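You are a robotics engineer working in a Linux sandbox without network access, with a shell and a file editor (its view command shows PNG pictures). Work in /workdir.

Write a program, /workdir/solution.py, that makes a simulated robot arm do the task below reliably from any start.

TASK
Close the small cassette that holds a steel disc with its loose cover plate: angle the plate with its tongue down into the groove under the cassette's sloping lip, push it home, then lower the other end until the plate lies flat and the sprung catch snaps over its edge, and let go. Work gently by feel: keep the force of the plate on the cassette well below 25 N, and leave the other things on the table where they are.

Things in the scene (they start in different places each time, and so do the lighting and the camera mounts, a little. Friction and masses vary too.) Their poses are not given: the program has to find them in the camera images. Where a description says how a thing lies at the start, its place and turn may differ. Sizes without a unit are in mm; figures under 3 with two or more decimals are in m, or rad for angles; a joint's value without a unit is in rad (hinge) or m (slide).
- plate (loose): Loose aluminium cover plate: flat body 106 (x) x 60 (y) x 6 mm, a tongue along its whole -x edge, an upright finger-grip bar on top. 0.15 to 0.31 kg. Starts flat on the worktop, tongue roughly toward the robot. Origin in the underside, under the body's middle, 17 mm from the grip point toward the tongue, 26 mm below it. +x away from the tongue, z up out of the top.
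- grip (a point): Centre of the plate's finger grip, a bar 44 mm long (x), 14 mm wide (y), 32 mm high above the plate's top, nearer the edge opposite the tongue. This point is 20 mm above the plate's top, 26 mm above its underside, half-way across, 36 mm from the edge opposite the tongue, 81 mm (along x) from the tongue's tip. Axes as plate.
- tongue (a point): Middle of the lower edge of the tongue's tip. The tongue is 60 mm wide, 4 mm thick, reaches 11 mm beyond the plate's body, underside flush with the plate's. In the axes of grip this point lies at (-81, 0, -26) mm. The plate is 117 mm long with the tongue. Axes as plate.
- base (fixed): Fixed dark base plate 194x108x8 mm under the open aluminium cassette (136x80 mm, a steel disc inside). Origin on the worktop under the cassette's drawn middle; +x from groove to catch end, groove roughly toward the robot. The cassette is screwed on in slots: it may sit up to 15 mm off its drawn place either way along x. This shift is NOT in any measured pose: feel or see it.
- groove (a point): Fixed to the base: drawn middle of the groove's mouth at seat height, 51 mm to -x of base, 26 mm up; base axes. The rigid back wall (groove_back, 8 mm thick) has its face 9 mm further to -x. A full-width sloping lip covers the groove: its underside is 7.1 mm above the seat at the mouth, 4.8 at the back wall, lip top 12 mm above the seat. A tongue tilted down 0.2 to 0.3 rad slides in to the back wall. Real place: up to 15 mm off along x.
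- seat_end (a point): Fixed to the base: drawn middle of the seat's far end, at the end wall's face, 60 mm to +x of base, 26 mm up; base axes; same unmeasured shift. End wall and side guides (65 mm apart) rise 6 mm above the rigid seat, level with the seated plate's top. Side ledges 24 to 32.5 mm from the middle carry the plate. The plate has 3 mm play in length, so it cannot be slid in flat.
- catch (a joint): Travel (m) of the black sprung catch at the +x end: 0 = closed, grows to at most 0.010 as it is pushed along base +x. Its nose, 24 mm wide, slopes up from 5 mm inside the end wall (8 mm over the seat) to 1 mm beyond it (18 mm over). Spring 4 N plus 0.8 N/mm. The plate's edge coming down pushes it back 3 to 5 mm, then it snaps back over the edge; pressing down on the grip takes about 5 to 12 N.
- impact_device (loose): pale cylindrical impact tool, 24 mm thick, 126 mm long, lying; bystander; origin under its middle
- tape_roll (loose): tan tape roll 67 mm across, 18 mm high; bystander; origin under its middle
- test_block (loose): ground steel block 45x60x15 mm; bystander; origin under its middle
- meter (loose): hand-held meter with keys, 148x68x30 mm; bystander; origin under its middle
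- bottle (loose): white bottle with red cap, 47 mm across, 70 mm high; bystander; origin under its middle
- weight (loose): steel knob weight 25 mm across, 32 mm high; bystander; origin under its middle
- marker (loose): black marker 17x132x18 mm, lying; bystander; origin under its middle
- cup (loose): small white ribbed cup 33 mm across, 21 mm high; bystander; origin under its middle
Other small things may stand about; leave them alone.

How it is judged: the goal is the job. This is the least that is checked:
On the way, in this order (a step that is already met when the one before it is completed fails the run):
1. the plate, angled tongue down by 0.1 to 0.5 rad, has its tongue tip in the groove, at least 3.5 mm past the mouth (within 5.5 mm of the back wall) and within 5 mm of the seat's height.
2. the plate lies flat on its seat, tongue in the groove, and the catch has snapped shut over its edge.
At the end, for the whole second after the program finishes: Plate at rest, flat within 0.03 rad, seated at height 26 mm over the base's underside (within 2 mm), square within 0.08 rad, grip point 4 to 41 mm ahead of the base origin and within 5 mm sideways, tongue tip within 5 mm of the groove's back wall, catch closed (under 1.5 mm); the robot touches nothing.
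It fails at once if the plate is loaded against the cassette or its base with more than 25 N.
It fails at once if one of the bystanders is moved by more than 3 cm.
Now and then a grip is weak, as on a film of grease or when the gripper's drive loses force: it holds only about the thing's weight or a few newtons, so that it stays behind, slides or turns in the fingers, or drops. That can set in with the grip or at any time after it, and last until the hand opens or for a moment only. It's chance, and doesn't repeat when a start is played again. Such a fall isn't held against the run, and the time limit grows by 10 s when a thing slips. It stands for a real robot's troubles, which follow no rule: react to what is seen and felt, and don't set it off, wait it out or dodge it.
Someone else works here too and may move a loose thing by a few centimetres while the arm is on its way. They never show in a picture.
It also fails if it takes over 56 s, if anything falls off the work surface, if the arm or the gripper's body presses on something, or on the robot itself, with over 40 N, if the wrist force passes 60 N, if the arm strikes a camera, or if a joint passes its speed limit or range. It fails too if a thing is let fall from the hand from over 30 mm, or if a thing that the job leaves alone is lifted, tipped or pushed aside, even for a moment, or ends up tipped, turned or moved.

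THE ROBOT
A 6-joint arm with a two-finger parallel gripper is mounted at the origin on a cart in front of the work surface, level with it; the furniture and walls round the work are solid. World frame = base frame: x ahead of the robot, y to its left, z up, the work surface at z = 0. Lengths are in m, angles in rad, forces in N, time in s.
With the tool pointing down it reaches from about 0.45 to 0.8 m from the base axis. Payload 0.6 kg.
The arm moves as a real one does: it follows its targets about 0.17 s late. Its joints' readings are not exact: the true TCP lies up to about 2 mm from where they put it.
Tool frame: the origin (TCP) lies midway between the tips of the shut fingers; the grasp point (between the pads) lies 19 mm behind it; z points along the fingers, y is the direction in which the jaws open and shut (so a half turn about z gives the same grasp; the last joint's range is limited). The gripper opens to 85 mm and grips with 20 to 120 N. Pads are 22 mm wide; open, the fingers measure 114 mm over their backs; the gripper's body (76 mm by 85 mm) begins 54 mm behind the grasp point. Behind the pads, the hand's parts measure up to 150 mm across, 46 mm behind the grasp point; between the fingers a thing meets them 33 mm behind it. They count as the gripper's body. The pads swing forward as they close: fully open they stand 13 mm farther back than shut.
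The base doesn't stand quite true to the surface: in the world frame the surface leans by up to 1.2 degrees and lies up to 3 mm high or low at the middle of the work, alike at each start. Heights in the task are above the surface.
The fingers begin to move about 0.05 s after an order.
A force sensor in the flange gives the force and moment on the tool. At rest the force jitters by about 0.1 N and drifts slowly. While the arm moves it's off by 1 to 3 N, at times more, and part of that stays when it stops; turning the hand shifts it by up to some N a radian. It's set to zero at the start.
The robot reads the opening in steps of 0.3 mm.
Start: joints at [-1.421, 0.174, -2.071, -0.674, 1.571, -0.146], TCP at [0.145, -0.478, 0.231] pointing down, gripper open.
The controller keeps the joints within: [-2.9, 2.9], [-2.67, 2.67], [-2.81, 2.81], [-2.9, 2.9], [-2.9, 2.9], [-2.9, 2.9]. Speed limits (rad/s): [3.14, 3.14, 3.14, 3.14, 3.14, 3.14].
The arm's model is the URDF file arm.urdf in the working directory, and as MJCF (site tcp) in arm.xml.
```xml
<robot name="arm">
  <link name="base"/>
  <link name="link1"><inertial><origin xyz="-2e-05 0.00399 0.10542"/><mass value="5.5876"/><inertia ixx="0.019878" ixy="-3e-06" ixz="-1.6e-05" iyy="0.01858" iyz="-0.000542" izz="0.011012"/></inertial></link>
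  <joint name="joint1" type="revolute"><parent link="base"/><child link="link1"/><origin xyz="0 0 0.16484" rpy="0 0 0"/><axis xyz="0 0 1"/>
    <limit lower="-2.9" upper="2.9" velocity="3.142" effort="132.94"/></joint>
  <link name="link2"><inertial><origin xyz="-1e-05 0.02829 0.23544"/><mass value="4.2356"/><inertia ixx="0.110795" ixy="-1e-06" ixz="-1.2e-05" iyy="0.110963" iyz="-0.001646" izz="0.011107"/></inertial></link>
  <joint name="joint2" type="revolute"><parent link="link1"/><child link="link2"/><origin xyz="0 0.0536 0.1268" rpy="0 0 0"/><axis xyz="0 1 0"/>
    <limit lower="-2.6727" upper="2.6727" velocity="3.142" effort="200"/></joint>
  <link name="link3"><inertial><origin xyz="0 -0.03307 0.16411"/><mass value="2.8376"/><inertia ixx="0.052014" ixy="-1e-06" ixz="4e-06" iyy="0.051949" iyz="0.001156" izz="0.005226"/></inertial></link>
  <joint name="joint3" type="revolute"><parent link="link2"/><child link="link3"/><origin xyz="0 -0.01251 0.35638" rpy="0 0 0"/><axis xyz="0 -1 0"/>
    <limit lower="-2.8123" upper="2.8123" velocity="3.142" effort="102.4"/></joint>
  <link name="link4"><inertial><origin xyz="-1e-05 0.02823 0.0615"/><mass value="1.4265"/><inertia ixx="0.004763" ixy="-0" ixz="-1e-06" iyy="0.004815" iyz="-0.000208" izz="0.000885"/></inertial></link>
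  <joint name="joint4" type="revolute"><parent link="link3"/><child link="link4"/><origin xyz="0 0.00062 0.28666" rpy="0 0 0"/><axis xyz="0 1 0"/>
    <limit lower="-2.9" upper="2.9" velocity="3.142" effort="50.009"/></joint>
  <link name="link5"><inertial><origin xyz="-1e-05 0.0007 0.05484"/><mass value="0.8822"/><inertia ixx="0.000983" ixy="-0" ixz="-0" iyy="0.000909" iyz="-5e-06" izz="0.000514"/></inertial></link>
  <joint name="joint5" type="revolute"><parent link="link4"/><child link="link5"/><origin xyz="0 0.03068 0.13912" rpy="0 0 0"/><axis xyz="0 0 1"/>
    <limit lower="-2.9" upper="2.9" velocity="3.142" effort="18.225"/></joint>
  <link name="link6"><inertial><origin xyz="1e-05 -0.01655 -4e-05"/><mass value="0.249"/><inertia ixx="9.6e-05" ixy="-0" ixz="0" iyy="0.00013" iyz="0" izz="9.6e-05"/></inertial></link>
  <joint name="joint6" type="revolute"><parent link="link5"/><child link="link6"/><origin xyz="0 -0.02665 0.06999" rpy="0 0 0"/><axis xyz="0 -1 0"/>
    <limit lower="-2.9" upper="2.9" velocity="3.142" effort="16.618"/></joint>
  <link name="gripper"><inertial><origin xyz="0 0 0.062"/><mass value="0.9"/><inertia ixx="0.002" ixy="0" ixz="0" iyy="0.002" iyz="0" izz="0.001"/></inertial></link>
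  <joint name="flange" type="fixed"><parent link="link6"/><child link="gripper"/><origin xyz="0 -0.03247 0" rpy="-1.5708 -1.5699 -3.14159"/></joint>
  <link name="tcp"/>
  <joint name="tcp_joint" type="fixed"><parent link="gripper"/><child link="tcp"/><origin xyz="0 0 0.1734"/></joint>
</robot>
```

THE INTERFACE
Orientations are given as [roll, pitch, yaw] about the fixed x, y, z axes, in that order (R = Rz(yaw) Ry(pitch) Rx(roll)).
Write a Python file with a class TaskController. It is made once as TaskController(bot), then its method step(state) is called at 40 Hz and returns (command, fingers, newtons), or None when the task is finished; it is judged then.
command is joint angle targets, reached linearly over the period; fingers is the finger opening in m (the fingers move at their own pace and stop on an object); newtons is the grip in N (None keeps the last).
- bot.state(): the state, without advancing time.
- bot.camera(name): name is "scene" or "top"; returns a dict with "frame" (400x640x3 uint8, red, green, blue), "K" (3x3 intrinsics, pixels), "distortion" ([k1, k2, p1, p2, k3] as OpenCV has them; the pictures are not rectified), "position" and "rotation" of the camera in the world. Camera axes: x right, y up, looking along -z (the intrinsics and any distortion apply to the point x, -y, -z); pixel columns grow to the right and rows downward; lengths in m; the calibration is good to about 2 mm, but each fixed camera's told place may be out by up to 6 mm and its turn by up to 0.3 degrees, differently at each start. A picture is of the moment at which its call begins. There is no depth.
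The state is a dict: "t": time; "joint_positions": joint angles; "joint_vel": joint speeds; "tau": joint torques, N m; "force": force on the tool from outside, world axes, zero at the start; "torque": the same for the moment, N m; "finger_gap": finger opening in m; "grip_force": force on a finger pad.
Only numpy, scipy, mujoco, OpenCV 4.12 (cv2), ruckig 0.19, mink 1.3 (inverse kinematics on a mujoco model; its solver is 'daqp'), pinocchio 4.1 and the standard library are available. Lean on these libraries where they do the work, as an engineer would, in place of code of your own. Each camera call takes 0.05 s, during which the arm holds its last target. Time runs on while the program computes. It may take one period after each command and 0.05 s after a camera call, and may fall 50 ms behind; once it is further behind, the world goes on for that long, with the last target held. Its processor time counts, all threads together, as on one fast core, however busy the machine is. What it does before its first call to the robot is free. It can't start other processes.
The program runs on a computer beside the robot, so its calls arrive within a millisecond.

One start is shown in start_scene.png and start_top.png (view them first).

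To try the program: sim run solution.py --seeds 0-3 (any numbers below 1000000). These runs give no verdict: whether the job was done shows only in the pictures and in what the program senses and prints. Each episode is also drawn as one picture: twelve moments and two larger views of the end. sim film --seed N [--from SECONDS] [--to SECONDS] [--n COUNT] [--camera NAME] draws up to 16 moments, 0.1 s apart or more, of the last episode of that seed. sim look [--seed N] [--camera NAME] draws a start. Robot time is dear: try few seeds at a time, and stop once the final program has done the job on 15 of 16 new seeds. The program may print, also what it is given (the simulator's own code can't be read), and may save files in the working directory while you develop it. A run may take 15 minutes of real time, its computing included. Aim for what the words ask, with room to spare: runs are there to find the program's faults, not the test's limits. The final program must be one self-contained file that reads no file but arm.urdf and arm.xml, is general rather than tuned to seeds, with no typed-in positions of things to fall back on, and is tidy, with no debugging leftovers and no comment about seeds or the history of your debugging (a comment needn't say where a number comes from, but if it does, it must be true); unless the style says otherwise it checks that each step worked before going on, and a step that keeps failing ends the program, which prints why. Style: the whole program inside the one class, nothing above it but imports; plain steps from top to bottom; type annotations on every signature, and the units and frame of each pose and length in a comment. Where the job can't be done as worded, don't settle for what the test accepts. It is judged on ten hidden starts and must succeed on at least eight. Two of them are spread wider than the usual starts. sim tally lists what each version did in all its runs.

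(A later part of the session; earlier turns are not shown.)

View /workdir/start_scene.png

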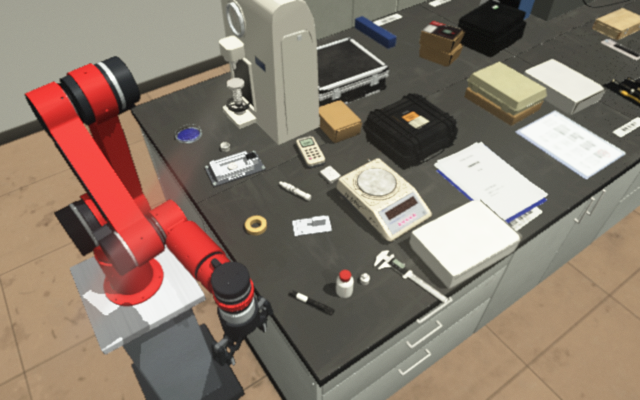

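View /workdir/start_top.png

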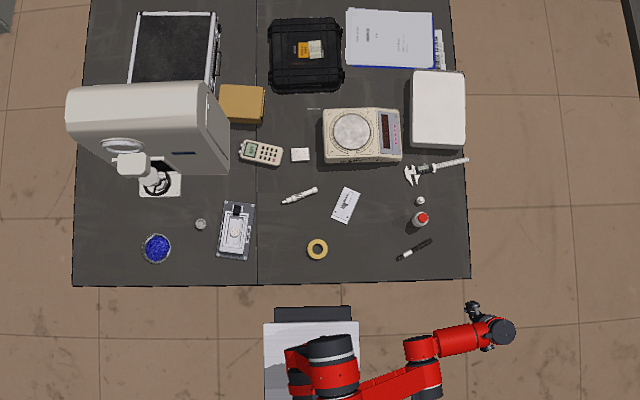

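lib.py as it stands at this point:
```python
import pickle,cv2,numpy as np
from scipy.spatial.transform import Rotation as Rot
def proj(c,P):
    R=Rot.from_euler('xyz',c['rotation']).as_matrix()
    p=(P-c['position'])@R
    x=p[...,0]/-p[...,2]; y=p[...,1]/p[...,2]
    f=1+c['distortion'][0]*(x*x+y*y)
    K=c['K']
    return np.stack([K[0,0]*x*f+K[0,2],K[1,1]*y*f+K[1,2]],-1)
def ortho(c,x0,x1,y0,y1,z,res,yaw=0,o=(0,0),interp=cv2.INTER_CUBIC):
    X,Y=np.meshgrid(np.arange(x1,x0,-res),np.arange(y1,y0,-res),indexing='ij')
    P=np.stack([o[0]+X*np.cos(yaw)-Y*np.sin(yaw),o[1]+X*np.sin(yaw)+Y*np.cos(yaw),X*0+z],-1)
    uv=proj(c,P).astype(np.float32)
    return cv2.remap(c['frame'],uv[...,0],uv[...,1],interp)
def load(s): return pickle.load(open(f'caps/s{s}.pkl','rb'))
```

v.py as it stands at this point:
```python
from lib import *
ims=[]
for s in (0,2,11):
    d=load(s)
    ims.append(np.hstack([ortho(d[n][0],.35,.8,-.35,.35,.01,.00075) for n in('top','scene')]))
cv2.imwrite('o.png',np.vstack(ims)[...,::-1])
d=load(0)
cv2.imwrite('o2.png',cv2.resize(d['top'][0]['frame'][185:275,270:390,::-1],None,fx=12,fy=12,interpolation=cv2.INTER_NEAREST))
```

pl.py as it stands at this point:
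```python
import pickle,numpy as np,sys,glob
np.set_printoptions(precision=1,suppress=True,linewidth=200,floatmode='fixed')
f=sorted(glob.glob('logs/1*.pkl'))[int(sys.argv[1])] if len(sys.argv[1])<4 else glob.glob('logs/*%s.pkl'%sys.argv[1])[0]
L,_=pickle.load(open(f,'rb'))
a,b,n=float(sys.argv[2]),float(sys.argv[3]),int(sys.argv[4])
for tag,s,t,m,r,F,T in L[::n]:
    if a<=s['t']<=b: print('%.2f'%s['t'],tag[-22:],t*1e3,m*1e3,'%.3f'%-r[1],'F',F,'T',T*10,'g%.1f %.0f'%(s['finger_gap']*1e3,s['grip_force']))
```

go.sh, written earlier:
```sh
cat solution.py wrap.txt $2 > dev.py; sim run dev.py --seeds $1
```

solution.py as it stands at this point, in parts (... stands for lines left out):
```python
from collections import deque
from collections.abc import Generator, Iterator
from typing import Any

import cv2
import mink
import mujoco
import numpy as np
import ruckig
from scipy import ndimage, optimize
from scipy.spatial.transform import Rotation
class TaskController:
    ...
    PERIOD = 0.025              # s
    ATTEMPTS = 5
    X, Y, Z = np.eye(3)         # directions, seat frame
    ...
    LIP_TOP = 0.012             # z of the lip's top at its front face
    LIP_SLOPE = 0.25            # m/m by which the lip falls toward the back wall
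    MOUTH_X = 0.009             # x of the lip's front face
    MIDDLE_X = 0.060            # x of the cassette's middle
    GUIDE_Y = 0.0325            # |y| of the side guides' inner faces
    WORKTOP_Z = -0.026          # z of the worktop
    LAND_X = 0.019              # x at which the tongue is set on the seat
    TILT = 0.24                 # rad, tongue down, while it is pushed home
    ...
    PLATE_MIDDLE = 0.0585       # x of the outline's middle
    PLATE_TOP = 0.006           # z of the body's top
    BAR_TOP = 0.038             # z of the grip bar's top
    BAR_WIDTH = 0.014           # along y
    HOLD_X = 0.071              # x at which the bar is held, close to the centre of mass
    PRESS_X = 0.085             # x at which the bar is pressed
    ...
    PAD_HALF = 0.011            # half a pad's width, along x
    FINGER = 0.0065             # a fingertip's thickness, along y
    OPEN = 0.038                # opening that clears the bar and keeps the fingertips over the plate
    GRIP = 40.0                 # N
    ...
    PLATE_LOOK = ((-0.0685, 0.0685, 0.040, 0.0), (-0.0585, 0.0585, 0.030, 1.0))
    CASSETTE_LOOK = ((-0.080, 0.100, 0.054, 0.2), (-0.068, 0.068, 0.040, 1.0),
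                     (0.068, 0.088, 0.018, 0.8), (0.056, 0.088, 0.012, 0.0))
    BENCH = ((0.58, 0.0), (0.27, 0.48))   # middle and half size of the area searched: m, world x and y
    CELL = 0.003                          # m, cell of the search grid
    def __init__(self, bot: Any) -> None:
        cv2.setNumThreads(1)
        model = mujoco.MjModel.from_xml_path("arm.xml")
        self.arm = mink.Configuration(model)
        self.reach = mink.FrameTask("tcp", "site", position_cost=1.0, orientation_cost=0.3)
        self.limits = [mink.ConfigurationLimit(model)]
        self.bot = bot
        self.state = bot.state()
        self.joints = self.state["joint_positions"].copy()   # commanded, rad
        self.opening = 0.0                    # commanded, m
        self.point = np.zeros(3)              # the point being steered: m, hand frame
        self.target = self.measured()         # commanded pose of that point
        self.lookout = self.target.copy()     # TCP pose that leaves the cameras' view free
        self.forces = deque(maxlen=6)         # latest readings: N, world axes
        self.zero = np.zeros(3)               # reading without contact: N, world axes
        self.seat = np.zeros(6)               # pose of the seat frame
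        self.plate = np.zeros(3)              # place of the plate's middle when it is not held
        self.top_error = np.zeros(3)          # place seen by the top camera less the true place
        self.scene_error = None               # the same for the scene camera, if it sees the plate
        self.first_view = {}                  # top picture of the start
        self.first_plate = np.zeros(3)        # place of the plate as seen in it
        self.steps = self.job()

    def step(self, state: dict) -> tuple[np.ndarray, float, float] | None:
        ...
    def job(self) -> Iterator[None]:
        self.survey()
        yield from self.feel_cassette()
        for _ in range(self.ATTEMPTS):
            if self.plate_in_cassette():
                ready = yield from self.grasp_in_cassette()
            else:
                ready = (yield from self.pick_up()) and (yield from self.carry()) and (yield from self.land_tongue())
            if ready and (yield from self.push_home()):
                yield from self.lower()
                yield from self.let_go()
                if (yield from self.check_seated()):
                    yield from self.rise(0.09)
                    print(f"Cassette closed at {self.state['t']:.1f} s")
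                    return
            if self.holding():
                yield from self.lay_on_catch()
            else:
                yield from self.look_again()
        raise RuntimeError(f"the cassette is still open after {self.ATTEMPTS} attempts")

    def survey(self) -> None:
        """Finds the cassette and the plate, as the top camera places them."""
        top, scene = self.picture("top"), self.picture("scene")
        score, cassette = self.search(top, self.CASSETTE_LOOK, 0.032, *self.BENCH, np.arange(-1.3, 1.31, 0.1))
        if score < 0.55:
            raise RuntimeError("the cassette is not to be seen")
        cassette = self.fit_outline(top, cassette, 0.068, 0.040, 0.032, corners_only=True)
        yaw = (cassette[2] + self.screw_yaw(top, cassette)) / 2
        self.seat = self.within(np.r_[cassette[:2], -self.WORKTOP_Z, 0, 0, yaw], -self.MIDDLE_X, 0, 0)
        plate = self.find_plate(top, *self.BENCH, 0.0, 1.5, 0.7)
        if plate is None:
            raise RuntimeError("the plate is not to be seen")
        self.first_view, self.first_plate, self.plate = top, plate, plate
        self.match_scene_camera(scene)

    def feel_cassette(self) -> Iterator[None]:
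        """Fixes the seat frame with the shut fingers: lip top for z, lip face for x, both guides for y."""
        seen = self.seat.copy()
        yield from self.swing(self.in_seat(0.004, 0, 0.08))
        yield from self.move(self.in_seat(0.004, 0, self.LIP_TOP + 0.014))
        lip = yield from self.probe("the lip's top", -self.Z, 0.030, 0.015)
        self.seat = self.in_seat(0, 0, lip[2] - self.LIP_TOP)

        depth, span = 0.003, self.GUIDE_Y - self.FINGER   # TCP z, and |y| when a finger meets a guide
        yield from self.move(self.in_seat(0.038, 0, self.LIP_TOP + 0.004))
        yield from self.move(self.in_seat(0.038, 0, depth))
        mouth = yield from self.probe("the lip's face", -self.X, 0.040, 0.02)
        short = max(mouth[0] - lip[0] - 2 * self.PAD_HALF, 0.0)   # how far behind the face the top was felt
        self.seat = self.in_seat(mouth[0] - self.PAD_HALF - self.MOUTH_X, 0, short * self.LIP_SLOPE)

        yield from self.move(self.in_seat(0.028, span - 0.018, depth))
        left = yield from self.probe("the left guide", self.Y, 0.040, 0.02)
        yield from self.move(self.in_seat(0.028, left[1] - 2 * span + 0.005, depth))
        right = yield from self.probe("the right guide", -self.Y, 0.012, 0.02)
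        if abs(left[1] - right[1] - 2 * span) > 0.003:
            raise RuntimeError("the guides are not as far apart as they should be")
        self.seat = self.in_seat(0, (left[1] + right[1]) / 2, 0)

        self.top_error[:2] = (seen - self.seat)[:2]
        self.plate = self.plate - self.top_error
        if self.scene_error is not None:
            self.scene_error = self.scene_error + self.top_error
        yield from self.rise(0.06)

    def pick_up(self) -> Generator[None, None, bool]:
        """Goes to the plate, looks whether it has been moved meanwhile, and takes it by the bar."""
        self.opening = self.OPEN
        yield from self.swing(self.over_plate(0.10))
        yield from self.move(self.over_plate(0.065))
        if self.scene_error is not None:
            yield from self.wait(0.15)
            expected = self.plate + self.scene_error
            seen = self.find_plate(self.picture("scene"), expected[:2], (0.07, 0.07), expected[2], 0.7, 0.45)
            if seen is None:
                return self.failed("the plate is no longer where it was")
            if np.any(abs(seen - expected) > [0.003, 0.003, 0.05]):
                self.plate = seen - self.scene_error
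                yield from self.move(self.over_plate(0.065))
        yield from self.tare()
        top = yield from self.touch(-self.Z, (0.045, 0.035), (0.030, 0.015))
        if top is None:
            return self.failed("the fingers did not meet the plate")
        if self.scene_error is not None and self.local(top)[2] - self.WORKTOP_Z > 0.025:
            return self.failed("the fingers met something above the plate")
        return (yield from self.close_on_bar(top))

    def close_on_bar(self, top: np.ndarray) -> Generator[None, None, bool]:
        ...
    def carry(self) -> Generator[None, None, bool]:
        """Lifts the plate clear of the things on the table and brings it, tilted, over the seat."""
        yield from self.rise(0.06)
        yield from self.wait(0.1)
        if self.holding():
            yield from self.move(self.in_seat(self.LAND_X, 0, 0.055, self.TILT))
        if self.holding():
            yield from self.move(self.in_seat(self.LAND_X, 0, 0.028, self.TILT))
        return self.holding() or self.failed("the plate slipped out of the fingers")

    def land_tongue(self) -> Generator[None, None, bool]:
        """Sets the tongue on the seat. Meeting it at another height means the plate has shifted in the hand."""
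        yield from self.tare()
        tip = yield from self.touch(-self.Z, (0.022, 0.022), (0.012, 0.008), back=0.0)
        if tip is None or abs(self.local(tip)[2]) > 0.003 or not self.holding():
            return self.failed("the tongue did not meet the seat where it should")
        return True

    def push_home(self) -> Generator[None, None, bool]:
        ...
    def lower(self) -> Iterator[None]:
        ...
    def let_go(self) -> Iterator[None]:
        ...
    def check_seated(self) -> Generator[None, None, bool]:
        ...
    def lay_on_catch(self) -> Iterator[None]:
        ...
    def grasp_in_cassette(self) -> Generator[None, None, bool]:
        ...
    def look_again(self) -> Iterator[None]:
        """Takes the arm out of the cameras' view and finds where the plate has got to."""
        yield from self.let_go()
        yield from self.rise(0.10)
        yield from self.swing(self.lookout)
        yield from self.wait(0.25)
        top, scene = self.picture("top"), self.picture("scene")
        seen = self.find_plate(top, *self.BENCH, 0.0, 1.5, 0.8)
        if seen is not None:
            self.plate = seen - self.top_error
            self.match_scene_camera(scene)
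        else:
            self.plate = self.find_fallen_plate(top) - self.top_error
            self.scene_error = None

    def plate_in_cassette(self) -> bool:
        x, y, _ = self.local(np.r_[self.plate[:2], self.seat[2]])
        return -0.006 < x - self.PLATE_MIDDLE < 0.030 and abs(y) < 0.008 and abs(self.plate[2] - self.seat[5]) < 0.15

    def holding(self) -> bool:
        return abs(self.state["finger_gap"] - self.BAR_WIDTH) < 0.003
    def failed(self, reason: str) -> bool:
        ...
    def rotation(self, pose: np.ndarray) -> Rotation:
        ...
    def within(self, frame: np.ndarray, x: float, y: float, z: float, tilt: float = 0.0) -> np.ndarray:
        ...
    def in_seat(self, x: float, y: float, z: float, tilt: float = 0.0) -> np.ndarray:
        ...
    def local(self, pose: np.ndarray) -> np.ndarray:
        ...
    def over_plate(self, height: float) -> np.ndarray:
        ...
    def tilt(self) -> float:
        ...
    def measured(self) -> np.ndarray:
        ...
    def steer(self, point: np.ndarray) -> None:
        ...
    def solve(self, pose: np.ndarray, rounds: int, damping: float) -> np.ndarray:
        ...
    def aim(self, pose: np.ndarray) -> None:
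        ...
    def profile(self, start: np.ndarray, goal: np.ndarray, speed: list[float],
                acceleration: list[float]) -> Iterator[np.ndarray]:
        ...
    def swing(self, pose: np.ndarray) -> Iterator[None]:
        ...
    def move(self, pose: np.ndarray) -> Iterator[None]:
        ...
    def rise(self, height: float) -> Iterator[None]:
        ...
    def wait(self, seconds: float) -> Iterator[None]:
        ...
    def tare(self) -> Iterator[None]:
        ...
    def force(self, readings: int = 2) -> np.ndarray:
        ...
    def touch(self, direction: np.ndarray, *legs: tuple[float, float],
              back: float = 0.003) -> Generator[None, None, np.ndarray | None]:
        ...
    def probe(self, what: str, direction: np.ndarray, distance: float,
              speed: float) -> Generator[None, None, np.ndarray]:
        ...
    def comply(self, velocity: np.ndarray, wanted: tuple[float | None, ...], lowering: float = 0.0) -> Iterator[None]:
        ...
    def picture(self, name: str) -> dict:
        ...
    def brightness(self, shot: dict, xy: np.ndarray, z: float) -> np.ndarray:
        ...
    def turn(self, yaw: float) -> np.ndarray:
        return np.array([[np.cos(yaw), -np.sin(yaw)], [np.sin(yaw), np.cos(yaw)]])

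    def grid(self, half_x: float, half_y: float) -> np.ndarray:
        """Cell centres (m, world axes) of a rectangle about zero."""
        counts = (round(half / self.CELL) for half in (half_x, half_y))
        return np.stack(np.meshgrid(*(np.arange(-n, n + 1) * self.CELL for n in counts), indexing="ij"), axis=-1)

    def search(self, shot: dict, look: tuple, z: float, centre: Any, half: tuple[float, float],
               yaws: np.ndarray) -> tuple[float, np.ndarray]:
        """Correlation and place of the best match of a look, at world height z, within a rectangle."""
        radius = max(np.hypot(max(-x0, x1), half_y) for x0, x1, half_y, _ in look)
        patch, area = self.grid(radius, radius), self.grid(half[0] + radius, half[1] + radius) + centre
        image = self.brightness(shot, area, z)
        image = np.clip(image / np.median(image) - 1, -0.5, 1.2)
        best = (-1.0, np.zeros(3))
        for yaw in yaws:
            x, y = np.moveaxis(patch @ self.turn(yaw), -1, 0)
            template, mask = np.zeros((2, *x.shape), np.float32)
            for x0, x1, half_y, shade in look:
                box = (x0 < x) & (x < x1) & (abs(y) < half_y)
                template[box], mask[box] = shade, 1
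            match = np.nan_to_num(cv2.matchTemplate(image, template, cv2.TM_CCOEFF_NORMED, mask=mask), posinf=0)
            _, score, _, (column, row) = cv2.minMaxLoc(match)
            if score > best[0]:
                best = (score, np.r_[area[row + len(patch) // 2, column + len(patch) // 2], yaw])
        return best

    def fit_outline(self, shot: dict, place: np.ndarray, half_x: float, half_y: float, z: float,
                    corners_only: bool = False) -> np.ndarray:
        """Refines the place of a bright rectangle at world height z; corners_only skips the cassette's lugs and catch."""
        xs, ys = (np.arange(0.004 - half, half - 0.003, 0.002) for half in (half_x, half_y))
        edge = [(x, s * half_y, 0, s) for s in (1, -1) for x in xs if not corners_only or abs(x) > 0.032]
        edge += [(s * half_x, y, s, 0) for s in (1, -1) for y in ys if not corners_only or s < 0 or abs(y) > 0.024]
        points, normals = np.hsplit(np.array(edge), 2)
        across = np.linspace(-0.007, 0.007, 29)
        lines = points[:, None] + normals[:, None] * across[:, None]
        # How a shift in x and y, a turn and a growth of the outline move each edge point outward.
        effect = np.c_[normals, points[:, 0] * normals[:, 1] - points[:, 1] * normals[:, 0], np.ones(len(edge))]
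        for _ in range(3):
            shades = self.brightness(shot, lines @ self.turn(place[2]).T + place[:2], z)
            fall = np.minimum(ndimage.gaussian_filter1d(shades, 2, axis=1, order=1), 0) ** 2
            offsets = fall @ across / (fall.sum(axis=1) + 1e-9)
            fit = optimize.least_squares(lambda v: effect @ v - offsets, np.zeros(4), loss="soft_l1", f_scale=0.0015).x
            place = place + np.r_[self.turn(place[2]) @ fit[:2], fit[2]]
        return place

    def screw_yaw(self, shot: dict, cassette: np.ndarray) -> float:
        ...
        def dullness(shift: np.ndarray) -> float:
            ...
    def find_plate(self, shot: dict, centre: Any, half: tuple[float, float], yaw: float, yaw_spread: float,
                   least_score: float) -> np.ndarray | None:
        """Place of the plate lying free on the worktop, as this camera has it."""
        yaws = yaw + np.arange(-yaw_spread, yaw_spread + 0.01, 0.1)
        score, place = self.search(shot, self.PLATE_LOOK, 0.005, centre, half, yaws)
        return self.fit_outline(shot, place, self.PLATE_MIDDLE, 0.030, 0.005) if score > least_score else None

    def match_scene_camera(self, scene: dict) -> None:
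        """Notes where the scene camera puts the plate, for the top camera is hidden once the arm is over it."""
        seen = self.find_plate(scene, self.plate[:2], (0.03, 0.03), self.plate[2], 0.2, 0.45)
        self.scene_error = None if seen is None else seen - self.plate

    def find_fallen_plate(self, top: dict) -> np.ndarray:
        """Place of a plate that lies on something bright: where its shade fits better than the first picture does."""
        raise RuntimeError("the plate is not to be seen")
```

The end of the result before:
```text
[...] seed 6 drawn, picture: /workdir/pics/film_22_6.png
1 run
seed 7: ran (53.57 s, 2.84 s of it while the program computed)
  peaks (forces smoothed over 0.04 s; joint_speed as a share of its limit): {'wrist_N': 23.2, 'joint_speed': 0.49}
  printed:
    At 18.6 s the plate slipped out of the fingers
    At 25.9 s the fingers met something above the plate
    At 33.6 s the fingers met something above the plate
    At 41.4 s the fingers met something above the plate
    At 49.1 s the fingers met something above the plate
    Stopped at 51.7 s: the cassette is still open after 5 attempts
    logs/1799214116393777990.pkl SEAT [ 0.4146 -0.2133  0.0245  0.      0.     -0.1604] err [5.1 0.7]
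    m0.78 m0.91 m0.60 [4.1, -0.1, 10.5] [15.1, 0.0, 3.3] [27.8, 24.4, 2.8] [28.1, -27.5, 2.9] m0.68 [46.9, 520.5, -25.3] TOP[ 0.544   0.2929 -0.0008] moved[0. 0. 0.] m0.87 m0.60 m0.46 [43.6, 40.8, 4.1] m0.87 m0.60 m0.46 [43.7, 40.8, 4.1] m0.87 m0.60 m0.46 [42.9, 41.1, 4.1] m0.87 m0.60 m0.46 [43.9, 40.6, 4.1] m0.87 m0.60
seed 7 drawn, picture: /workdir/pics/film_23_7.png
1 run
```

```bash
cd /workdir; cat > v.py <<'E'
from lib import *
import glob
rows=[]
for k,o in(('168535',(.46,.24)),('777990',(.47,-.17))):
    L,S=pickle.load(open(glob.glob('logs/*%s.pkl'%k)[0],'rb'))
    tops=[s[2] for s in S if s[0]=='top']; sc=[s[2] for s in S if s[0]=='scene']
    im=[ortho(c,-.13,.13,-.13,.13,.03,.0006,0,o) for c in (tops[0],tops[1],sc[2])]
    im.insert(2,np.clip(np.abs(im[0].astype(int)-im[1])*4,0,255).astype(np.uint8))
    rows.append(np.hstack(im))
cv2.imwrite('o.png',np.vstack(rows)[...,::-1])
E
python3 v.py; python3 pl.py 071705 37 41 6
```

View /workdir/o.png

```text
37.08 check_seated/tare/wait [85.0  0.0 54.0] [84.2  0.1 53.2] -0.001 F [0.1 0.1 2.5] T [-1.4  0.7  1.0] g0.0 0
37.23 eck_seated/touch/touch [85.0  0.0 52.2] [84.6  0.0 53.4] -0.001 F [-0.3 -0.1  0.5] T [-1.4  0.8  1.0] g0.0 0
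37.38 eck_seated/touch/touch [85.0  0.0 50.4] [84.9 -0.0 52.9] 0.000 F [ 0.3 -0.2  0.4] T [-1.3  0.9  1.1] g0.0 0
37.53 eck_seated/touch/touch [85.0  0.0 48.6] [85.0 -0.0 51.0] 0.000 F [ 0.6 -0.2  0.8] T [-1.4  0.7  0.9] g0.0 0
37.68 eck_seated/touch/touch [85.0  0.0 46.8] [85.2 -0.0 49.1] 0.000 F [0.2 0.2 0.8] T [-1.2  0.7  0.8] g0.0 0
37.83 eck_seated/touch/touch [85.0  0.0 45.0] [85.3 -0.1 47.4] 0.001 F [0.1 0.1 0.4] T [-1.1  0.9  0.9] g0.0 0
37.98 eated/touch/touch/wait [85.6 -0.1 46.5] [85.8 -0.1 46.0] 0.002 F [0.4 0.8 3.2] T [-0.8  1.7  0.9] g-0.0 1
38.13 check_seated/comply [85.6 -0.1 46.2] [85.8 -0.1 46.0] 0.002 F [-0.2  0.5  2.3] T [-0.7  1.1  0.9] g0.0 1
38.28 check_seated/comply [85.6 -0.1 45.6] [85.8 -0.1 46.0] 0.002 F [ 0.1 -0.1  2.0] T [-1.1  0.9  0.9] g0.0 1
38.43 check_seated/comply [85.6 -0.0 45.0] [85.8 -0.1 46.0] 0.002 F [0.7 0.4 2.1] T [-1.0  0.7  1.0] g0.0 1
38.58 check_seated/comply [85.6 -0.0 44.4] [85.9 -0.1 45.7] 0.002 F [-0.9 -0.0  3.2] T [-1.0  2.5  0.9] g-0.0 1
38.73 check_seated/comply [85.6 -0.0 43.8] [86.1 -0.1 45.2] 0.003 F [-0.3 -0.3  3.4] T [-1.0  1.2  1.0] g-0.0 2
38.88 check_seated/comply [85.6 -0.0 43.2] [86.3 -0.1 44.7] 0.004 F [0.4 0.1 4.1] T [-1.1 -0.4  1.0] g-0.0 2
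39.03 check_seated/comply [85.6 -0.0 42.6] [84.2  0.2 42.0] -0.003 F [-0.2  0.0  0.1] T [-1.2  1.1  1.0] g0.0 0
39.18 check_seated/comply [85.6 -0.0 42.0] [84.7  0.1 42.0] -0.001 F [0.2 0.2 0.6] T [-1.1  0.9  0.9] g0.0 0
39.33 check_seated/comply [85.6 -0.0 41.4] [84.9  0.1 41.6] -0.000 F [0.1 0.3 0.8] T [-1.1  0.9  1.0] g0.0 0
39.48 check_seated/comply [85.7 -0.0 40.8] [85.3  0.0 41.3] 0.001 F [0.0 0.1 0.5] T [-1.1  0.9  0.9] g0.0 0
39.63 check_seated/comply [85.7 -0.0 40.2] [85.5 -0.0 40.8] 0.001 F [-0.2  0.0  0.4] T [-1.2  1.0  1.0] g0.0 0
39.78 check_seated/comply [85.7 -0.0 39.6] [85.6 -0.0 40.3] 0.001 F [-0.0  0.0  0.7] T [-1.1  1.1  0.9] g0.0 0
39.93 check_seated/comply [85.7 -0.0 39.0] [85.6 -0.0 39.7] 0.001 F [ 0.3 -0.2  1.0] T [-1.1  1.1  1.0] g0.0 0
40.08 check_seated/comply [85.7 -0.0 38.4] [85.7 -0.1 39.1] 0.001 F [ 0.0 -0.3  0.8] T [-1.1  1.1  1.0] g0.0 0
40.23 check_seated/comply [85.7 -0.1 37.8] [85.7 -0.1 38.5] 0.002 F [ 0.2 -0.1  0.9] T [-1.3  1.1  1.0] g0.0 0
40.38 check_seated/comply [85.7 -0.1 37.2] [86.0 -0.1 38.3] 0.003 F [-0.7 -0.3  3.1] T [-1.0  2.8  1.0] g-0.0 1
40.53 check_seated/comply [85.6 -0.1 36.6] [86.5 -0.2 38.3] 0.004 F [-1.1 -0.1  6.0] T [-0.9  3.8  1.0] g-0.0 2
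40.68 rise/move [86.6 -0.2 43.7] [86.9 -0.2 38.3] 0.005 F [-0.8  0.5  6.5] T [-1.0  3.7  0.8] g-0.0 3
40.83 rise/move [86.6 -0.2 67.3] [84.6  0.1 41.1] -0.003 F [ 0.1  0.1 -0.9] T [-1.1  1.1  1.0] g0.0 0
40.98 rise/move [86.6 -0.2 87.4] [85.9 -0.1 61.7] 0.001 F [ 1.7  0.1 -0.0] T [-1.3  0.7  0.8] g0.0 0
```

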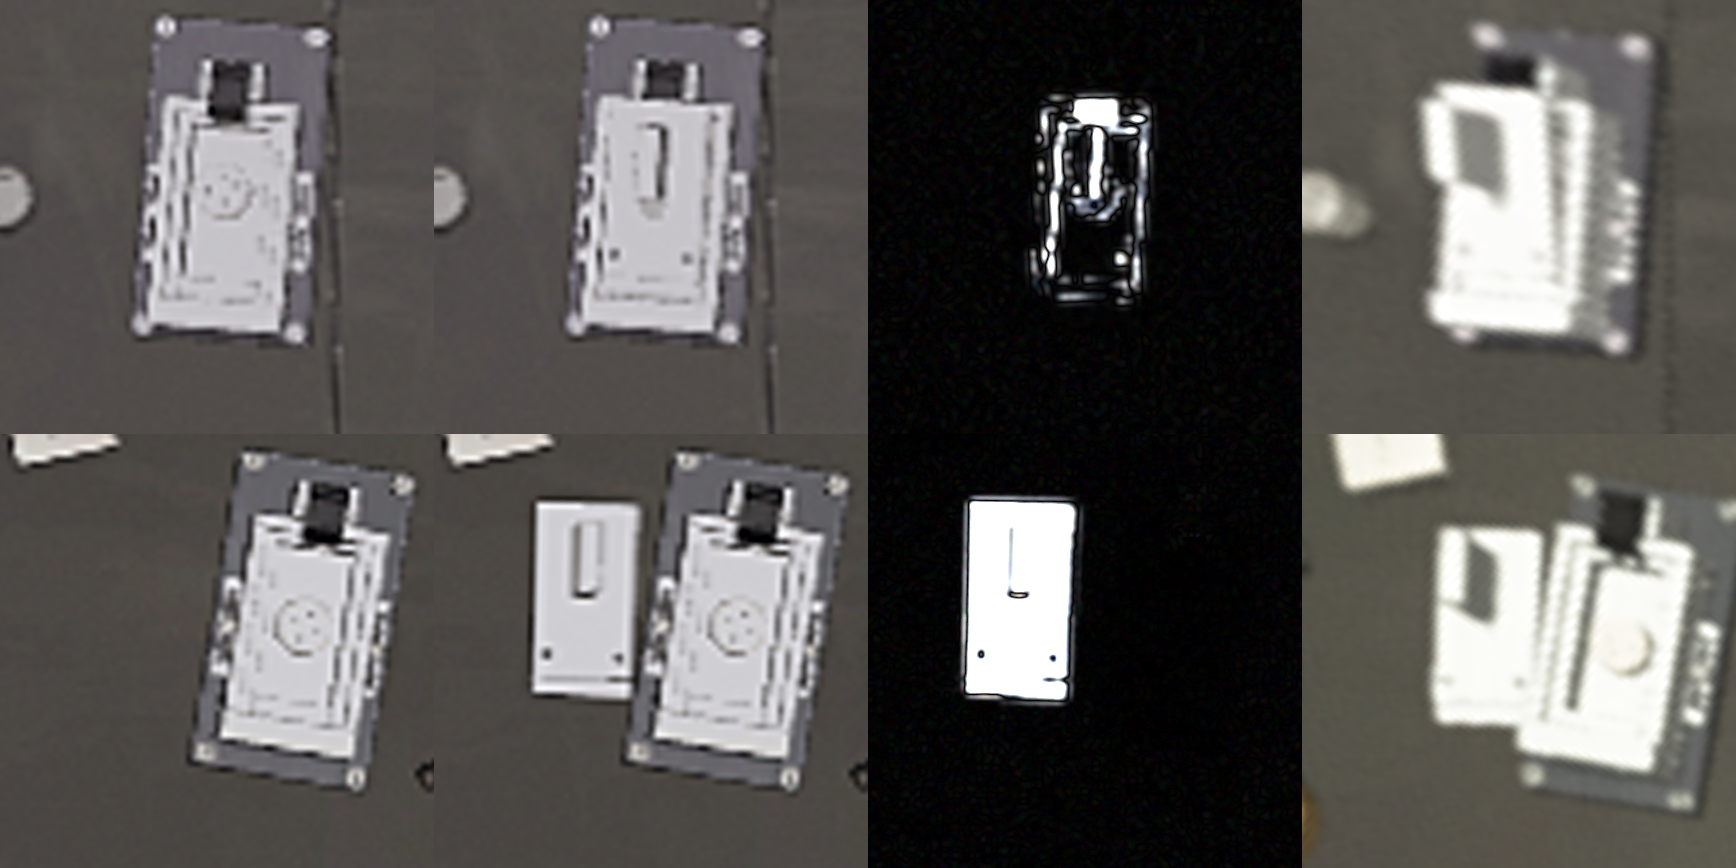

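```bash
cd /workdir; python3 - <<'E'
s=open('solution.py').read()
def rep(a,b):
    global s
    assert s.count(a)==1,a
    s=s.replace(a,b)
def between(a,b,new):
    global s
    i=s.index(a); j=s.index(b,i) if b else len(s)
    s=s[:i]+new+s[j:]
rep('''        self.scene_error = None               # the same for the scene camera, if it sees the plate
''','''        self.scene_error = None               # place seen by the scene camera less that seen by the top one
''')
rep('''        yield from self.feel_cassette()
        for''','''        yield from self.feel_cassette()
        self.glance_at_plate()
        for''')
rep('''        self.first_view, self.first_plate, self.plate = top, plate, plate
        self.match_scene_camera(scene)
''','''        self.first_view, self.first_plate = top, plate
        seen = self.find_plate(scene, plate[:2], (0.03, 0.03), plate[2], 0.2, 0.45)
        self.scene_error = None if seen is None else seen - plate
''')
rep('''        self.plate = self.plate - self.top_error
        if self.scene_error is not None:
            self.scene_error = self.scene_error + self.top_error
        yield from self.rise(0.06)
''','''        yield from self.rise(0.06)

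    def glance_at_plate(self) -> None:
        """Looks from above once more, for the plate may have been moved while the cassette was felt."""
        first = self.first_plate
        seen = self.find_plate(self.picture("top"), first[:2], (0.08, 0.08), first[2], 0.7, 0.8)
        self.plate = (first if seen is None else seen) - self.top_error
''')
between('''        """Goes to the plate, looks''','''        yield from self.tare()''','''        """Goes to the plate and takes it by the bar."""
        self.opening = self.OPEN
        yield from self.swing(self.over_plate(0.10))
        yield from self.move(self.over_plate(0.065))
        if self.scene_error is not None:
            # The arm now hides the plate from above, so the scene camera checks that it is still there.
            yield from self.wait(0.1)
            expected = self.plate + self.top_error + self.scene_error
            seen = self.find_plate(self.picture("scene"), expected[:2], (0.055, 0.055), expected[2], 0.5, 0.55)
            if seen is not None and np.any(abs(seen - expected) > [0.004, 0.004, 0.06]):
                self.plate = self.plate + seen - expected
                yield from self.move(self.over_plate(0.065))
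''')
rep('''        if self.scene_error is not None and self.local(top)[2] - self.WORKTOP_Z > 0.025:
            return self.failed("the fingers met something above the plate")
''','')
between('''        top, scene = self.picture("top"), self.picture("scene")
        seen = self.find_plate(top, *self.BENCH''','''    def plate_in_cassette''','''        top = self.picture("top")
        seen = self.find_plate(top, *self.BENCH, 0.0, 1.5, 0.8)
        self.plate = (self.find_fallen_plate(top) if seen is None else seen) - self.top_error
        self.scene_error = None   # it was measured for the plate's first place only

''')
between('''    def search(''','''    def fit_outline''','''    def search(self, image_of: Callable[[np.ndarray], np.ndarray], look: tuple, centre: Any,
               half: tuple[float, float], yaws: np.ndarray, method: int) -> tuple[float, np.ndarray]:
        """Score and place of a look's best match within a rectangle; image_of maps world xy to the image searched."""
        radius = max(np.hypot(max(-x0, x1), half_y) for x0, x1, half_y, _ in look)
        patch, area = self.grid(radius, radius), self.grid(half[0] + radius, half[1] + radius) + centre
        image = image_of(area).astype(np.float32)
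        best = (-np.inf, np.zeros(3))
        for yaw in yaws:
            x, y = np.moveaxis(patch @ self.turn(yaw), -1, 0)
            template, mask = np.zeros((2, *x.shape), np.float32)
            for x0, x1, half_y, shade in look:
                box = (x0 < x) & (x < x1) & (abs(y) < half_y)
                template[box], mask[box] = shade, 1
            match = np.nan_to_num(cv2.matchTemplate(image, template, method, mask=mask), posinf=0)
            _, score, _, (column, row) = cv2.minMaxLoc(match)
            if score > best[0]:
                best = (score, np.r_[area[row + len(patch) // 2, column + len(patch) // 2], yaw])
        return best

    def contrast(self, shot: dict, xy: np.ndarray, z: float) -> np.ndarray:
        """Brightness relative to the worktop's, limited so that shaded and lit metal look alike."""
        shades = self.brightness(shot, xy, z)
        return np.clip(shades / np.median(shades) - 1, -0.5, 1.2)

''')
rep('''        score, cassette = self.search(top, self.CASSETTE_LOOK, 0.032, *self.BENCH, np.arange(-1.3, 1.31, 0.1))
''','''        score, cassette = self.search(lambda xy: self.contrast(top, xy, 0.032), self.CASSETTE_LOOK, *self.BENCH,
                                      np.arange(-1.3, 1.31, 0.1), cv2.TM_CCOEFF_NORMED)
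''')
rep('''self.search(shot, self.PLATE_LOOK, 0.005, centre, half, yaws)
''','''self.search(lambda xy: self.contrast(shot, xy, 0.005), self.PLATE_LOOK, centre, half,
                                   yaws, cv2.TM_CCOEFF_NORMED)
''')
rep("import Generator","import Callable, Generator")
between("    def match_scene_camera",None,'''    def find_fallen_plate(self, top: dict) -> np.ndarray:
        """Place of a plate lying on something bright: the patch that is bright and has changed since the start."""
        metal = np.median(self.brightness(self.first_view, self.grid(0.02, 0.02) + self.first_plate[:2], 0.005))

        def evidence(xy: np.ndarray) -> np.ndarray:
            now, before = (self.brightness(shot, xy, 0.03) / metal for shot in (top, self.first_view))
            changed, dark = np.clip(abs(now - before) / 0.1, 0, 1), np.clip((0.95 - now) / 0.2, 0, 1)
            return ndimage.gaussian_filter(changed - dark, 0.7)

        cells, place = self.search(evidence, self.PLATE_LOOK, *self.BENCH, np.arange(-1.5, 1.51, 0.05), cv2.TM_CCORR)
        if cells < 60:
            raise RuntimeError("the plate is not to be seen")
        return place
''')
open('solution.py','w').write(s)
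E
cat > t.py <<'E'
from lib import *
import glob,time,solution
T=solution.TaskController
class B:
    def state(s): return load(0)['state']
    def camera(s,n): return s.d[n]
rows=[]
import sys
for k in sys.argv[1:]:
    L,S=pickle.load(open(glob.glob('logs/*%s.pkl'%k)[0],'rb'))
    tops=[s[2] for s in S if s[0]=='top']; sc=[s[2] for s in S if s[0]=='scene']
    b=B(); b.d={'top':tops[0],'scene':sc[0]}; c=T(b); c.survey()
    o=c.search; c.search=lambda *a:(lambda r:(print(r),r)[1])(o(*a))
    t=time.time(); p=c.find_fallen_plate(tops[-1]); print(time.time()-t,c.local(np.r_[p[:2],0])-[.0585,0,0],p[2]-c.seat[5])
    im=ortho(tops[-1],-.1,.1,-.1,.1,.03,.0004,p[2],p[:2]); cv2.rectangle(im,(175,104),(325,396),(255,0,0)); rows.append(im)
cv2.imwrite('o.png',np.hstack(rows)[...,::-1])
E
python3 t.py 168535 777990
```

View /workdir/o.png

```text
(286.9911193847656, array([0.472, 0.237, 0.05 ]))
0.26691365242004395 [ 0.01239457  0.00121754 -0.026     ] 0.12576033469256587
(626.4675903320312, array([ 0.502, -0.129, -0.05 ]))
0.27116990089416504 [ 0.0094006   0.09568839 -0.026     ] 0.11035680242400106
```

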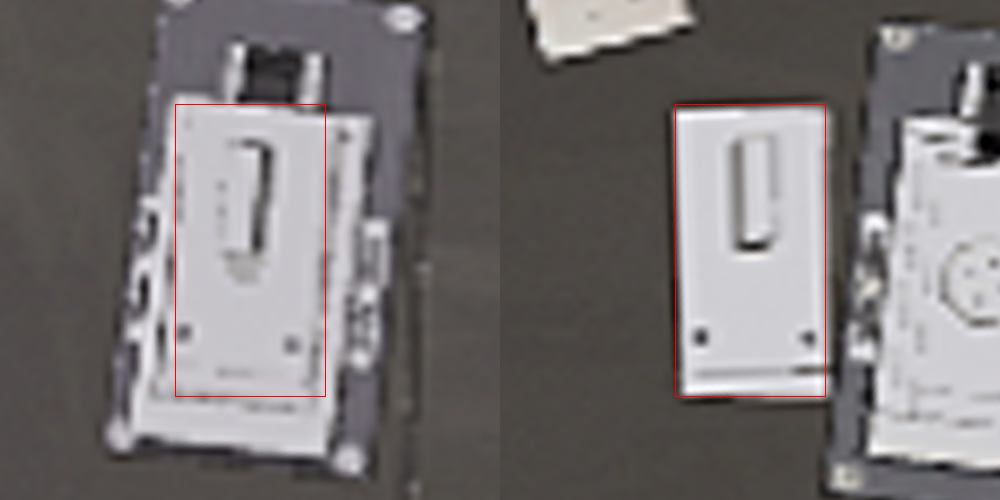

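```bash
cd /workdir; python3 - <<'E'
s=open('solution.py').read()
a='''            changed, dark = np.clip(abs(now - before) / 0.1, 0, 1), np.clip((0.95 - now) / 0.2, 0, 1)
            return ndimage.gaussian_filter(changed - dark, 0.7)
'''
assert a in s
s=s.replace(a,'''            changed = ndimage.grey_closing(np.clip(abs(now - before) / 0.05 - 0.4, 0, 1), size=5)
            dark = ndimage.grey_opening(np.clip((0.9 - now) / 0.2, 0, 1), size=2)
            return ndimage.gaussian_filter(changed - dark, 0.7)
''')
s=s.replace("abs(self.plate[2] - self.seat[5]) < 0.15","abs(self.plate[2] - self.seat[5]) < 0.2")
open('solution.py','w').write(s)
E
python3 t.py 168535 777990
(cat inj2.txt; echo 'DROP=lambda p: abs(p[1])<.002 and p[2]<.05') > i.txt; bash go.sh 8 i.txt
(cat inj2.txt; echo 'DROP=lambda p: abs(p[1])<.075') > i.txt; bash go.sh 9 i.txt
```

```text
(525.44775390625, array([0.469, 0.237, 0.05 ]))
0.25652027130126953 [ 0.00940317  0.00099048 -0.026     ] 0.12576033469256587
(673.5882568359375, array([ 0.502, -0.129, -0.05 ]))
0.2512686252593994 [ 0.0094006   0.09568839 -0.026     ] 0.11035680242400106
seed 8: ran (38.57 s, 1.34 s of it while the program computed)
  peaks (forces smoothed over 0.04 s; joint_speed as a share of its limit): {'wrist_N': 11.26, 'joint_speed': 0.51}; upsets: ['plate was moved 16 mm at 1.8 s']
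  printed:
    At 19.0 s the plate slipped out of the fingers
    Cassette closed at 37.3 s
    logs/1799214252135251939.pkl SEAT [0.4613 0.2142 0.0208 0.     0.     0.1749] err [-0.7 -2.6]
    m0.82 m0.92 m0.80 [4.1, 0.0, 6.8] [21.2, 0.0, 3.3] [28.0, 28.4, 2.9] [28.0, -23.5, 3.0] m0.93 m0.81 [16.5, -445.1, -17.4] TOP[ 0.555  -0.2212  0.0034] moved[ 9. 13.  1.] m0.61 m643.90 [78.5, 0.0, 15.5] TOP[0.5385 0.2279 0.0363] moved[ -4. 459. 439.] [85.4, 0.1, 38.0]
    grasp_in_cassette@21.7 F5 end[9.5, 0.1, -1.0] 0.223 | push_home@27.9 F6 end[-0.6, 0.0, -0.7] 0.241 | lower@29.4 F9 end[1.4, 0.1, 1.0] 0.002 | check_seated@33.8 F9 end[85.5, 0.1, 38.0] 0.002
seed 8 drawn, picture: /workdir/pics/film_24_8.png
1 run
seed 9: ran (45.68 s, 1.4 s of it while the program computed)
  peaks (forces smoothed over 0.04 s; joint_speed as a share of its limit): {'wrist_N': 12.87, 'joint_speed': 0.48}; upsets: ['plate was moved 22 mm at 11.5 s']
  printed:
    At 18.8 s the plate slipped out of the fingers
    At 30.3 s the tongue did not meet the seat where it should
    Cassette closed at 44.4 s
    logs/1799214323128800297.pkl SEAT [ 0.4821 -0.2191  0.0243  0.      0.      0.159 ] err [7.3 2.1]
    m0.78 m0.86 m0.62 [4.0, -0.1, 10.3] [12.5, 0.1, 3.3] [27.9, 25.1, 3.2] [28.1, -26.8, 2.7] m0.94 m0.74 [102.5, 339.2, -23.8] TOP[0.5296 0.1321 0.0005] moved[-19. -11.   3.] m0.72 m601.10 [81.6, -110.5, -4.9] TOP[ 0.5802 -0.3153  0.0194] moved[  37. -449. -923.] [19.8, -0.5, 3.0] [86.7, -0.2, 18.3] TOP[ 0.5677 -0.2056  0.0426] moved[  24. -350.  186.] [85.3, -0.3, 38.0]
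    land_tongue@28.2 F4 end[20.1, -0.6, 2.9] 0.244 | lay_on_catch@30.3 F6 end[20.4, -1.1, 3.6] 0.234 | grasp_in_cassette@30.9 F5 end[17.9, -0.5, 1.5] 0.224 | push_home@34.2 F6 end[-0.4, -0.2, 2.0] 0.245 | lower@36.9 F8 end[1.2, -0.6, 0.6] 0.020 | check_seated@40.9 F5 end[85.6, -0.4, 38.0] 0.002
seed 9 drawn, picture: /workdir/pics/film_25_9.png
1 run
```

```bash
cd /workdir; python3 - <<'E'
s=open('solution.py').read()
def rep(a,b):
    global s
    assert s.count(a)==1,a
    s=s.replace(a,b)
rep('''            if self.plate_in_cassette():
                ready''','''            in_cassette = self.plate_in_cassette()
            if in_cassette:
                ready''')
rep('''                yield from self.lay_on_catch()
            else:
                yield from self.look_again()
''','''                yield from self.lay_on_catch()
                if not in_cassette:
                    continue   # it lies where it was just put, so a new grip needs no new look
            yield from self.look_again()
''')
rep('''            yield from self.move(self.in_seat(self.LAND_X, 0, 0.055, self.TILT))
        if self.holding():
            yield from self.move(self.in_seat(self.LAND_X, 0, 0.028, self.TILT))
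''','''            yield from self.move(self.in_seat(self.LAND_X, 0, 0.055, self.TILT))
            yield from self.wait(0.15)
''')
rep("(0.022, 0.022), (0.012, 0.008), back=0.0)","(0.035, 0.035), (0.014, 0.02), (0.012, 0.008), back=0.0)")
rep('''        self.top_error[:2] = (seen - self.seat)[:2]
        yield from self.rise(0.06)''','''        self.top_error[:2] = (seen - self.seat)[:2]
        yield from self.rise(0.07)''')
rep("from typing","from functools import partial\nfrom typing")
rep("lambda xy: self.contrast(top, xy, 0.032)","partial(self.contrast, top, z=0.032)")
rep("lambda xy: self.contrast(shot, xy, 0.005)","partial(self.contrast, shot, z=0.005)")
rep('''            dark = ndimage''','''            offset = abs((xy - self.first_plate[:2]) @ self.turn(self.first_plate[2]))
            changed[np.all(offset < [self.PLATE_MIDDLE, 0.030], axis=-1)] = 1   # whatever lies at its first place counts
            dark = ndimage''')
open('solution.py','w').write(s)
E
python3 t.py 168535 777990 251939 800297
cat > t2.py <<'E'
from lib import *
import solution,itertools
class B:
    def state(s): return load(0)['state']
c=solution.TaskController(B()); q0=c.joints.copy()
for r in (.40,.44,.6,.75):
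  w=0;qm=0;e=0
  for az,yaw in itertools.product((-.6,0,.65),(-.7,0,.7)):
    c.seat=c.within(np.r_[r*np.cos(az),r*np.sin(az),.022,0,0,yaw],-.06,0,0)
    for pt,p in (((0,0,0),c.in_seat(.004,0,.01)),((-.071,0,-.0085),c.in_seat(0,0,0,.24))):
        c.point=np.array(pt,float); c.joints=q0; q=c.solve(p,40,1e-2); c.state={'joint_positions':q}
        e=max(e,abs(c.measured()-p).max()); qm=np.maximum(qm,abs(q))
  print(r,qm.round(2),e)
E
python3 t2.py; bash go.sh 100-103
```

```text
(525.44775390625, array([0.469, 0.237, 0.05 ]))
0.26220250129699707 [ 0.00940317  0.00099048 -0.026     ] 0.12576033469256587
(673.5882568359375, array([ 0.502, -0.129, -0.05 ]))
0.2529911994934082 [ 0.0094006   0.09568839 -0.026     ] 0.11035680242400106
(643.8992309570312, array([0.529, 0.225, 0.2  ]))
0.23428583145141602 [ 0.01126422  0.0012866  -0.026     ] 0.02506377143392069
(601.0973510742188, array([ 0.58 , -0.303, -0.95 ]))
0.23279547691345215 [ 0.01739037 -0.09921819 -0.026     ] -1.1089645714778078
0.4 [0.93 1.12 2.8  2.49 1.81 1.63] 3.3493191122113686e-05
0.44 [0.9  1.   2.65 2.23 1.81 1.6 ] 1.545615748721474e-07
0.6 [0.82 0.93 2.08 1.61 1.81 1.52] 1.698235441160989e-10
0.75 [0.77 1.11 1.46 1.15 1.81 1.47] 1.9068951973011394e-10
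seed 100: ran (34.28 s, 0.75 s of it while the program computed)
  peaks (forces smoothed over 0.04 s; joint_speed as a share of its limit): {'wrist_N': 11.71, 'joint_speed': 0.51}
  printed:
    Cassette closed at 33.0 s
    logs/1799214427285645709.pkl SEAT [ 0.4068  0.247   0.0209  0.      0.     -0.2741] err [ -3.4 -10.8]
    m0.81 m0.92 m0.73 [4.1, 0.1, 6.9] [20.4, 0.0, 3.2] [28.0, 37.3, 2.9] [28.0, -14.7, 3.2] m0.94 m0.80 [271.7, -328.8, -18.3] TOP[ 0.5793 -0.143   0.0025] moved[-0.  0.  0.] [19.5, 0.3, -0.2] [85.4, 0.3, 38.2]
    land_tongue@19.6 F5 end[19.7, 0.5, -0.3] 0.243 | push_home@22.7 F5 end[1.8, 0.5, 0.1] 0.245 | lower@25.3 F8 end[1.4, 0.9, 1.1] 0.001 | check_seated@29.5 F6 end[85.6, 0.4, 38.2] 0.002
seed 101: ran (33.32 s, 0.78 s of it while the program computed)
  peaks (forces smoothed over 0.04 s; joint_speed as a share of its limit): {'wrist_N': 12.96, 'joint_speed': 0.49}
  printed:
    Cassette closed at 32.0 s
    logs/1799214423200519083.pkl SEAT [ 0.3349 -0.2444  0.025   0.      0.      0.0561] err [ 2.2 -1.7]
    m0.79 m0.92 m0.71 [4.0, -0.1, 11.0] [17.9, -0.0, 3.2] [28.0, 27.8, 3.2] [28.0, -24.1, 2.8] m0.94 m0.70 [267.7, 417.3, -25.1] TOP[ 0.5788  0.1873 -0.0001] moved[ 0. -0.  0.] [19.4, -0.4, -0.7] [85.2, -0.1, 38.1]
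    land_tongue@18.6 F6 end[19.6, -0.6, -0.8] 0.242 | push_home@21.8 F5 end[0.7, -0.4, -0.3] 0.244 | lower@24.4 F8 end[1.3, -1.1, 1.2] -0.002 | check_seated@28.6 F5 end[85.4, -0.4, 38.1] 0.001
seed 102: ran (33.25 s, 0.75 s of it while the program computed)
  peaks (forces smoothed over 0.04 s; joint_speed as a share of its limit): {'wrist_N': 11.41, 'joint_speed': 0.51}; upsets: ['plate was moved 26 mm at 1.7 s']
  printed:
    Cassette closed at 31.9 s
    logs/1799214422463368657.pkl SEAT [ 0.3892  0.1983  0.0212  0.      0.     -0.1199] err [7.5 4.7]
    m0.81 m0.92 m0.75 [4.1, 0.1, 7.2] [13.1, 0.0, 3.3] [28.1, 20.4, 3.0] [28.0, -31.5, 3.1] m0.93 m0.73 [137.2, -314.2, -18.4] TOP[ 0.4878 -0.13    0.0027] moved[-24.   8.  -0.] [19.4, 0.2, -0.1] [85.2, 0.0, 38.3]
    land_tongue@18.7 F5 end[19.7, 0.3, -0.2] 0.243 | push_home@21.8 F5 end[2.0, 0.1, 0.2] 0.244 | lower@24.3 F8 end[1.6, 0.4, 1.3] -0.003 | check_seated@28.6 F9 end[85.2, 0.1, 38.2] 0.001
seed 103: ran (33.65 s, 0.75 s of it while the program computed)
  peaks (forces smoothed over 0.04 s; joint_speed as a share of its limit): {'wrist_N': 12.44, 'joint_speed': 0.5}; upsets: ['plate was moved 18 mm at 10.9 s']
  printed:
    Cassette closed at 32.4 s
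    logs/1799214423542661422.pkl SEAT [ 0.4066 -0.2799  0.025   0.      0.      0.2169] err [ 1.7 13.6]
    m0.82 m0.88 m0.64 [4.0, -0.1, 11.0] [15.4, -0.0, 3.2] [27.8, 13.1, 2.7] [28.1, -38.9, 2.8] m0.94 m0.70 [220.6, 488.9, -25.3] TOP[ 0.5169  0.245  -0.0003] moved[  0. -18. -10.] [19.4, -0.5, -0.1] [85.1, -0.2, 38.1]
    land_tongue@18.9 F6 end[19.6, -0.8, -0.1] 0.242 | push_home@22.1 F6 end[1.0, -0.9, 0.4] 0.245 | lower@24.7 F8 end[1.1, -1.2, 1.0] -0.006 | check_seated@28.9 F5 end[85.3, -0.4, 38.1] 0.001
seed 100 drawn, picture: /workdir/pics/film_29_100.png
seed 101 drawn, picture: /workdir/pics/film_29_101.png
seed 102 drawn, picture: /workdir/pics/film_29_102.png
seed 103 drawn, picture: /workdir/pics/film_29_103.png
4 run
```

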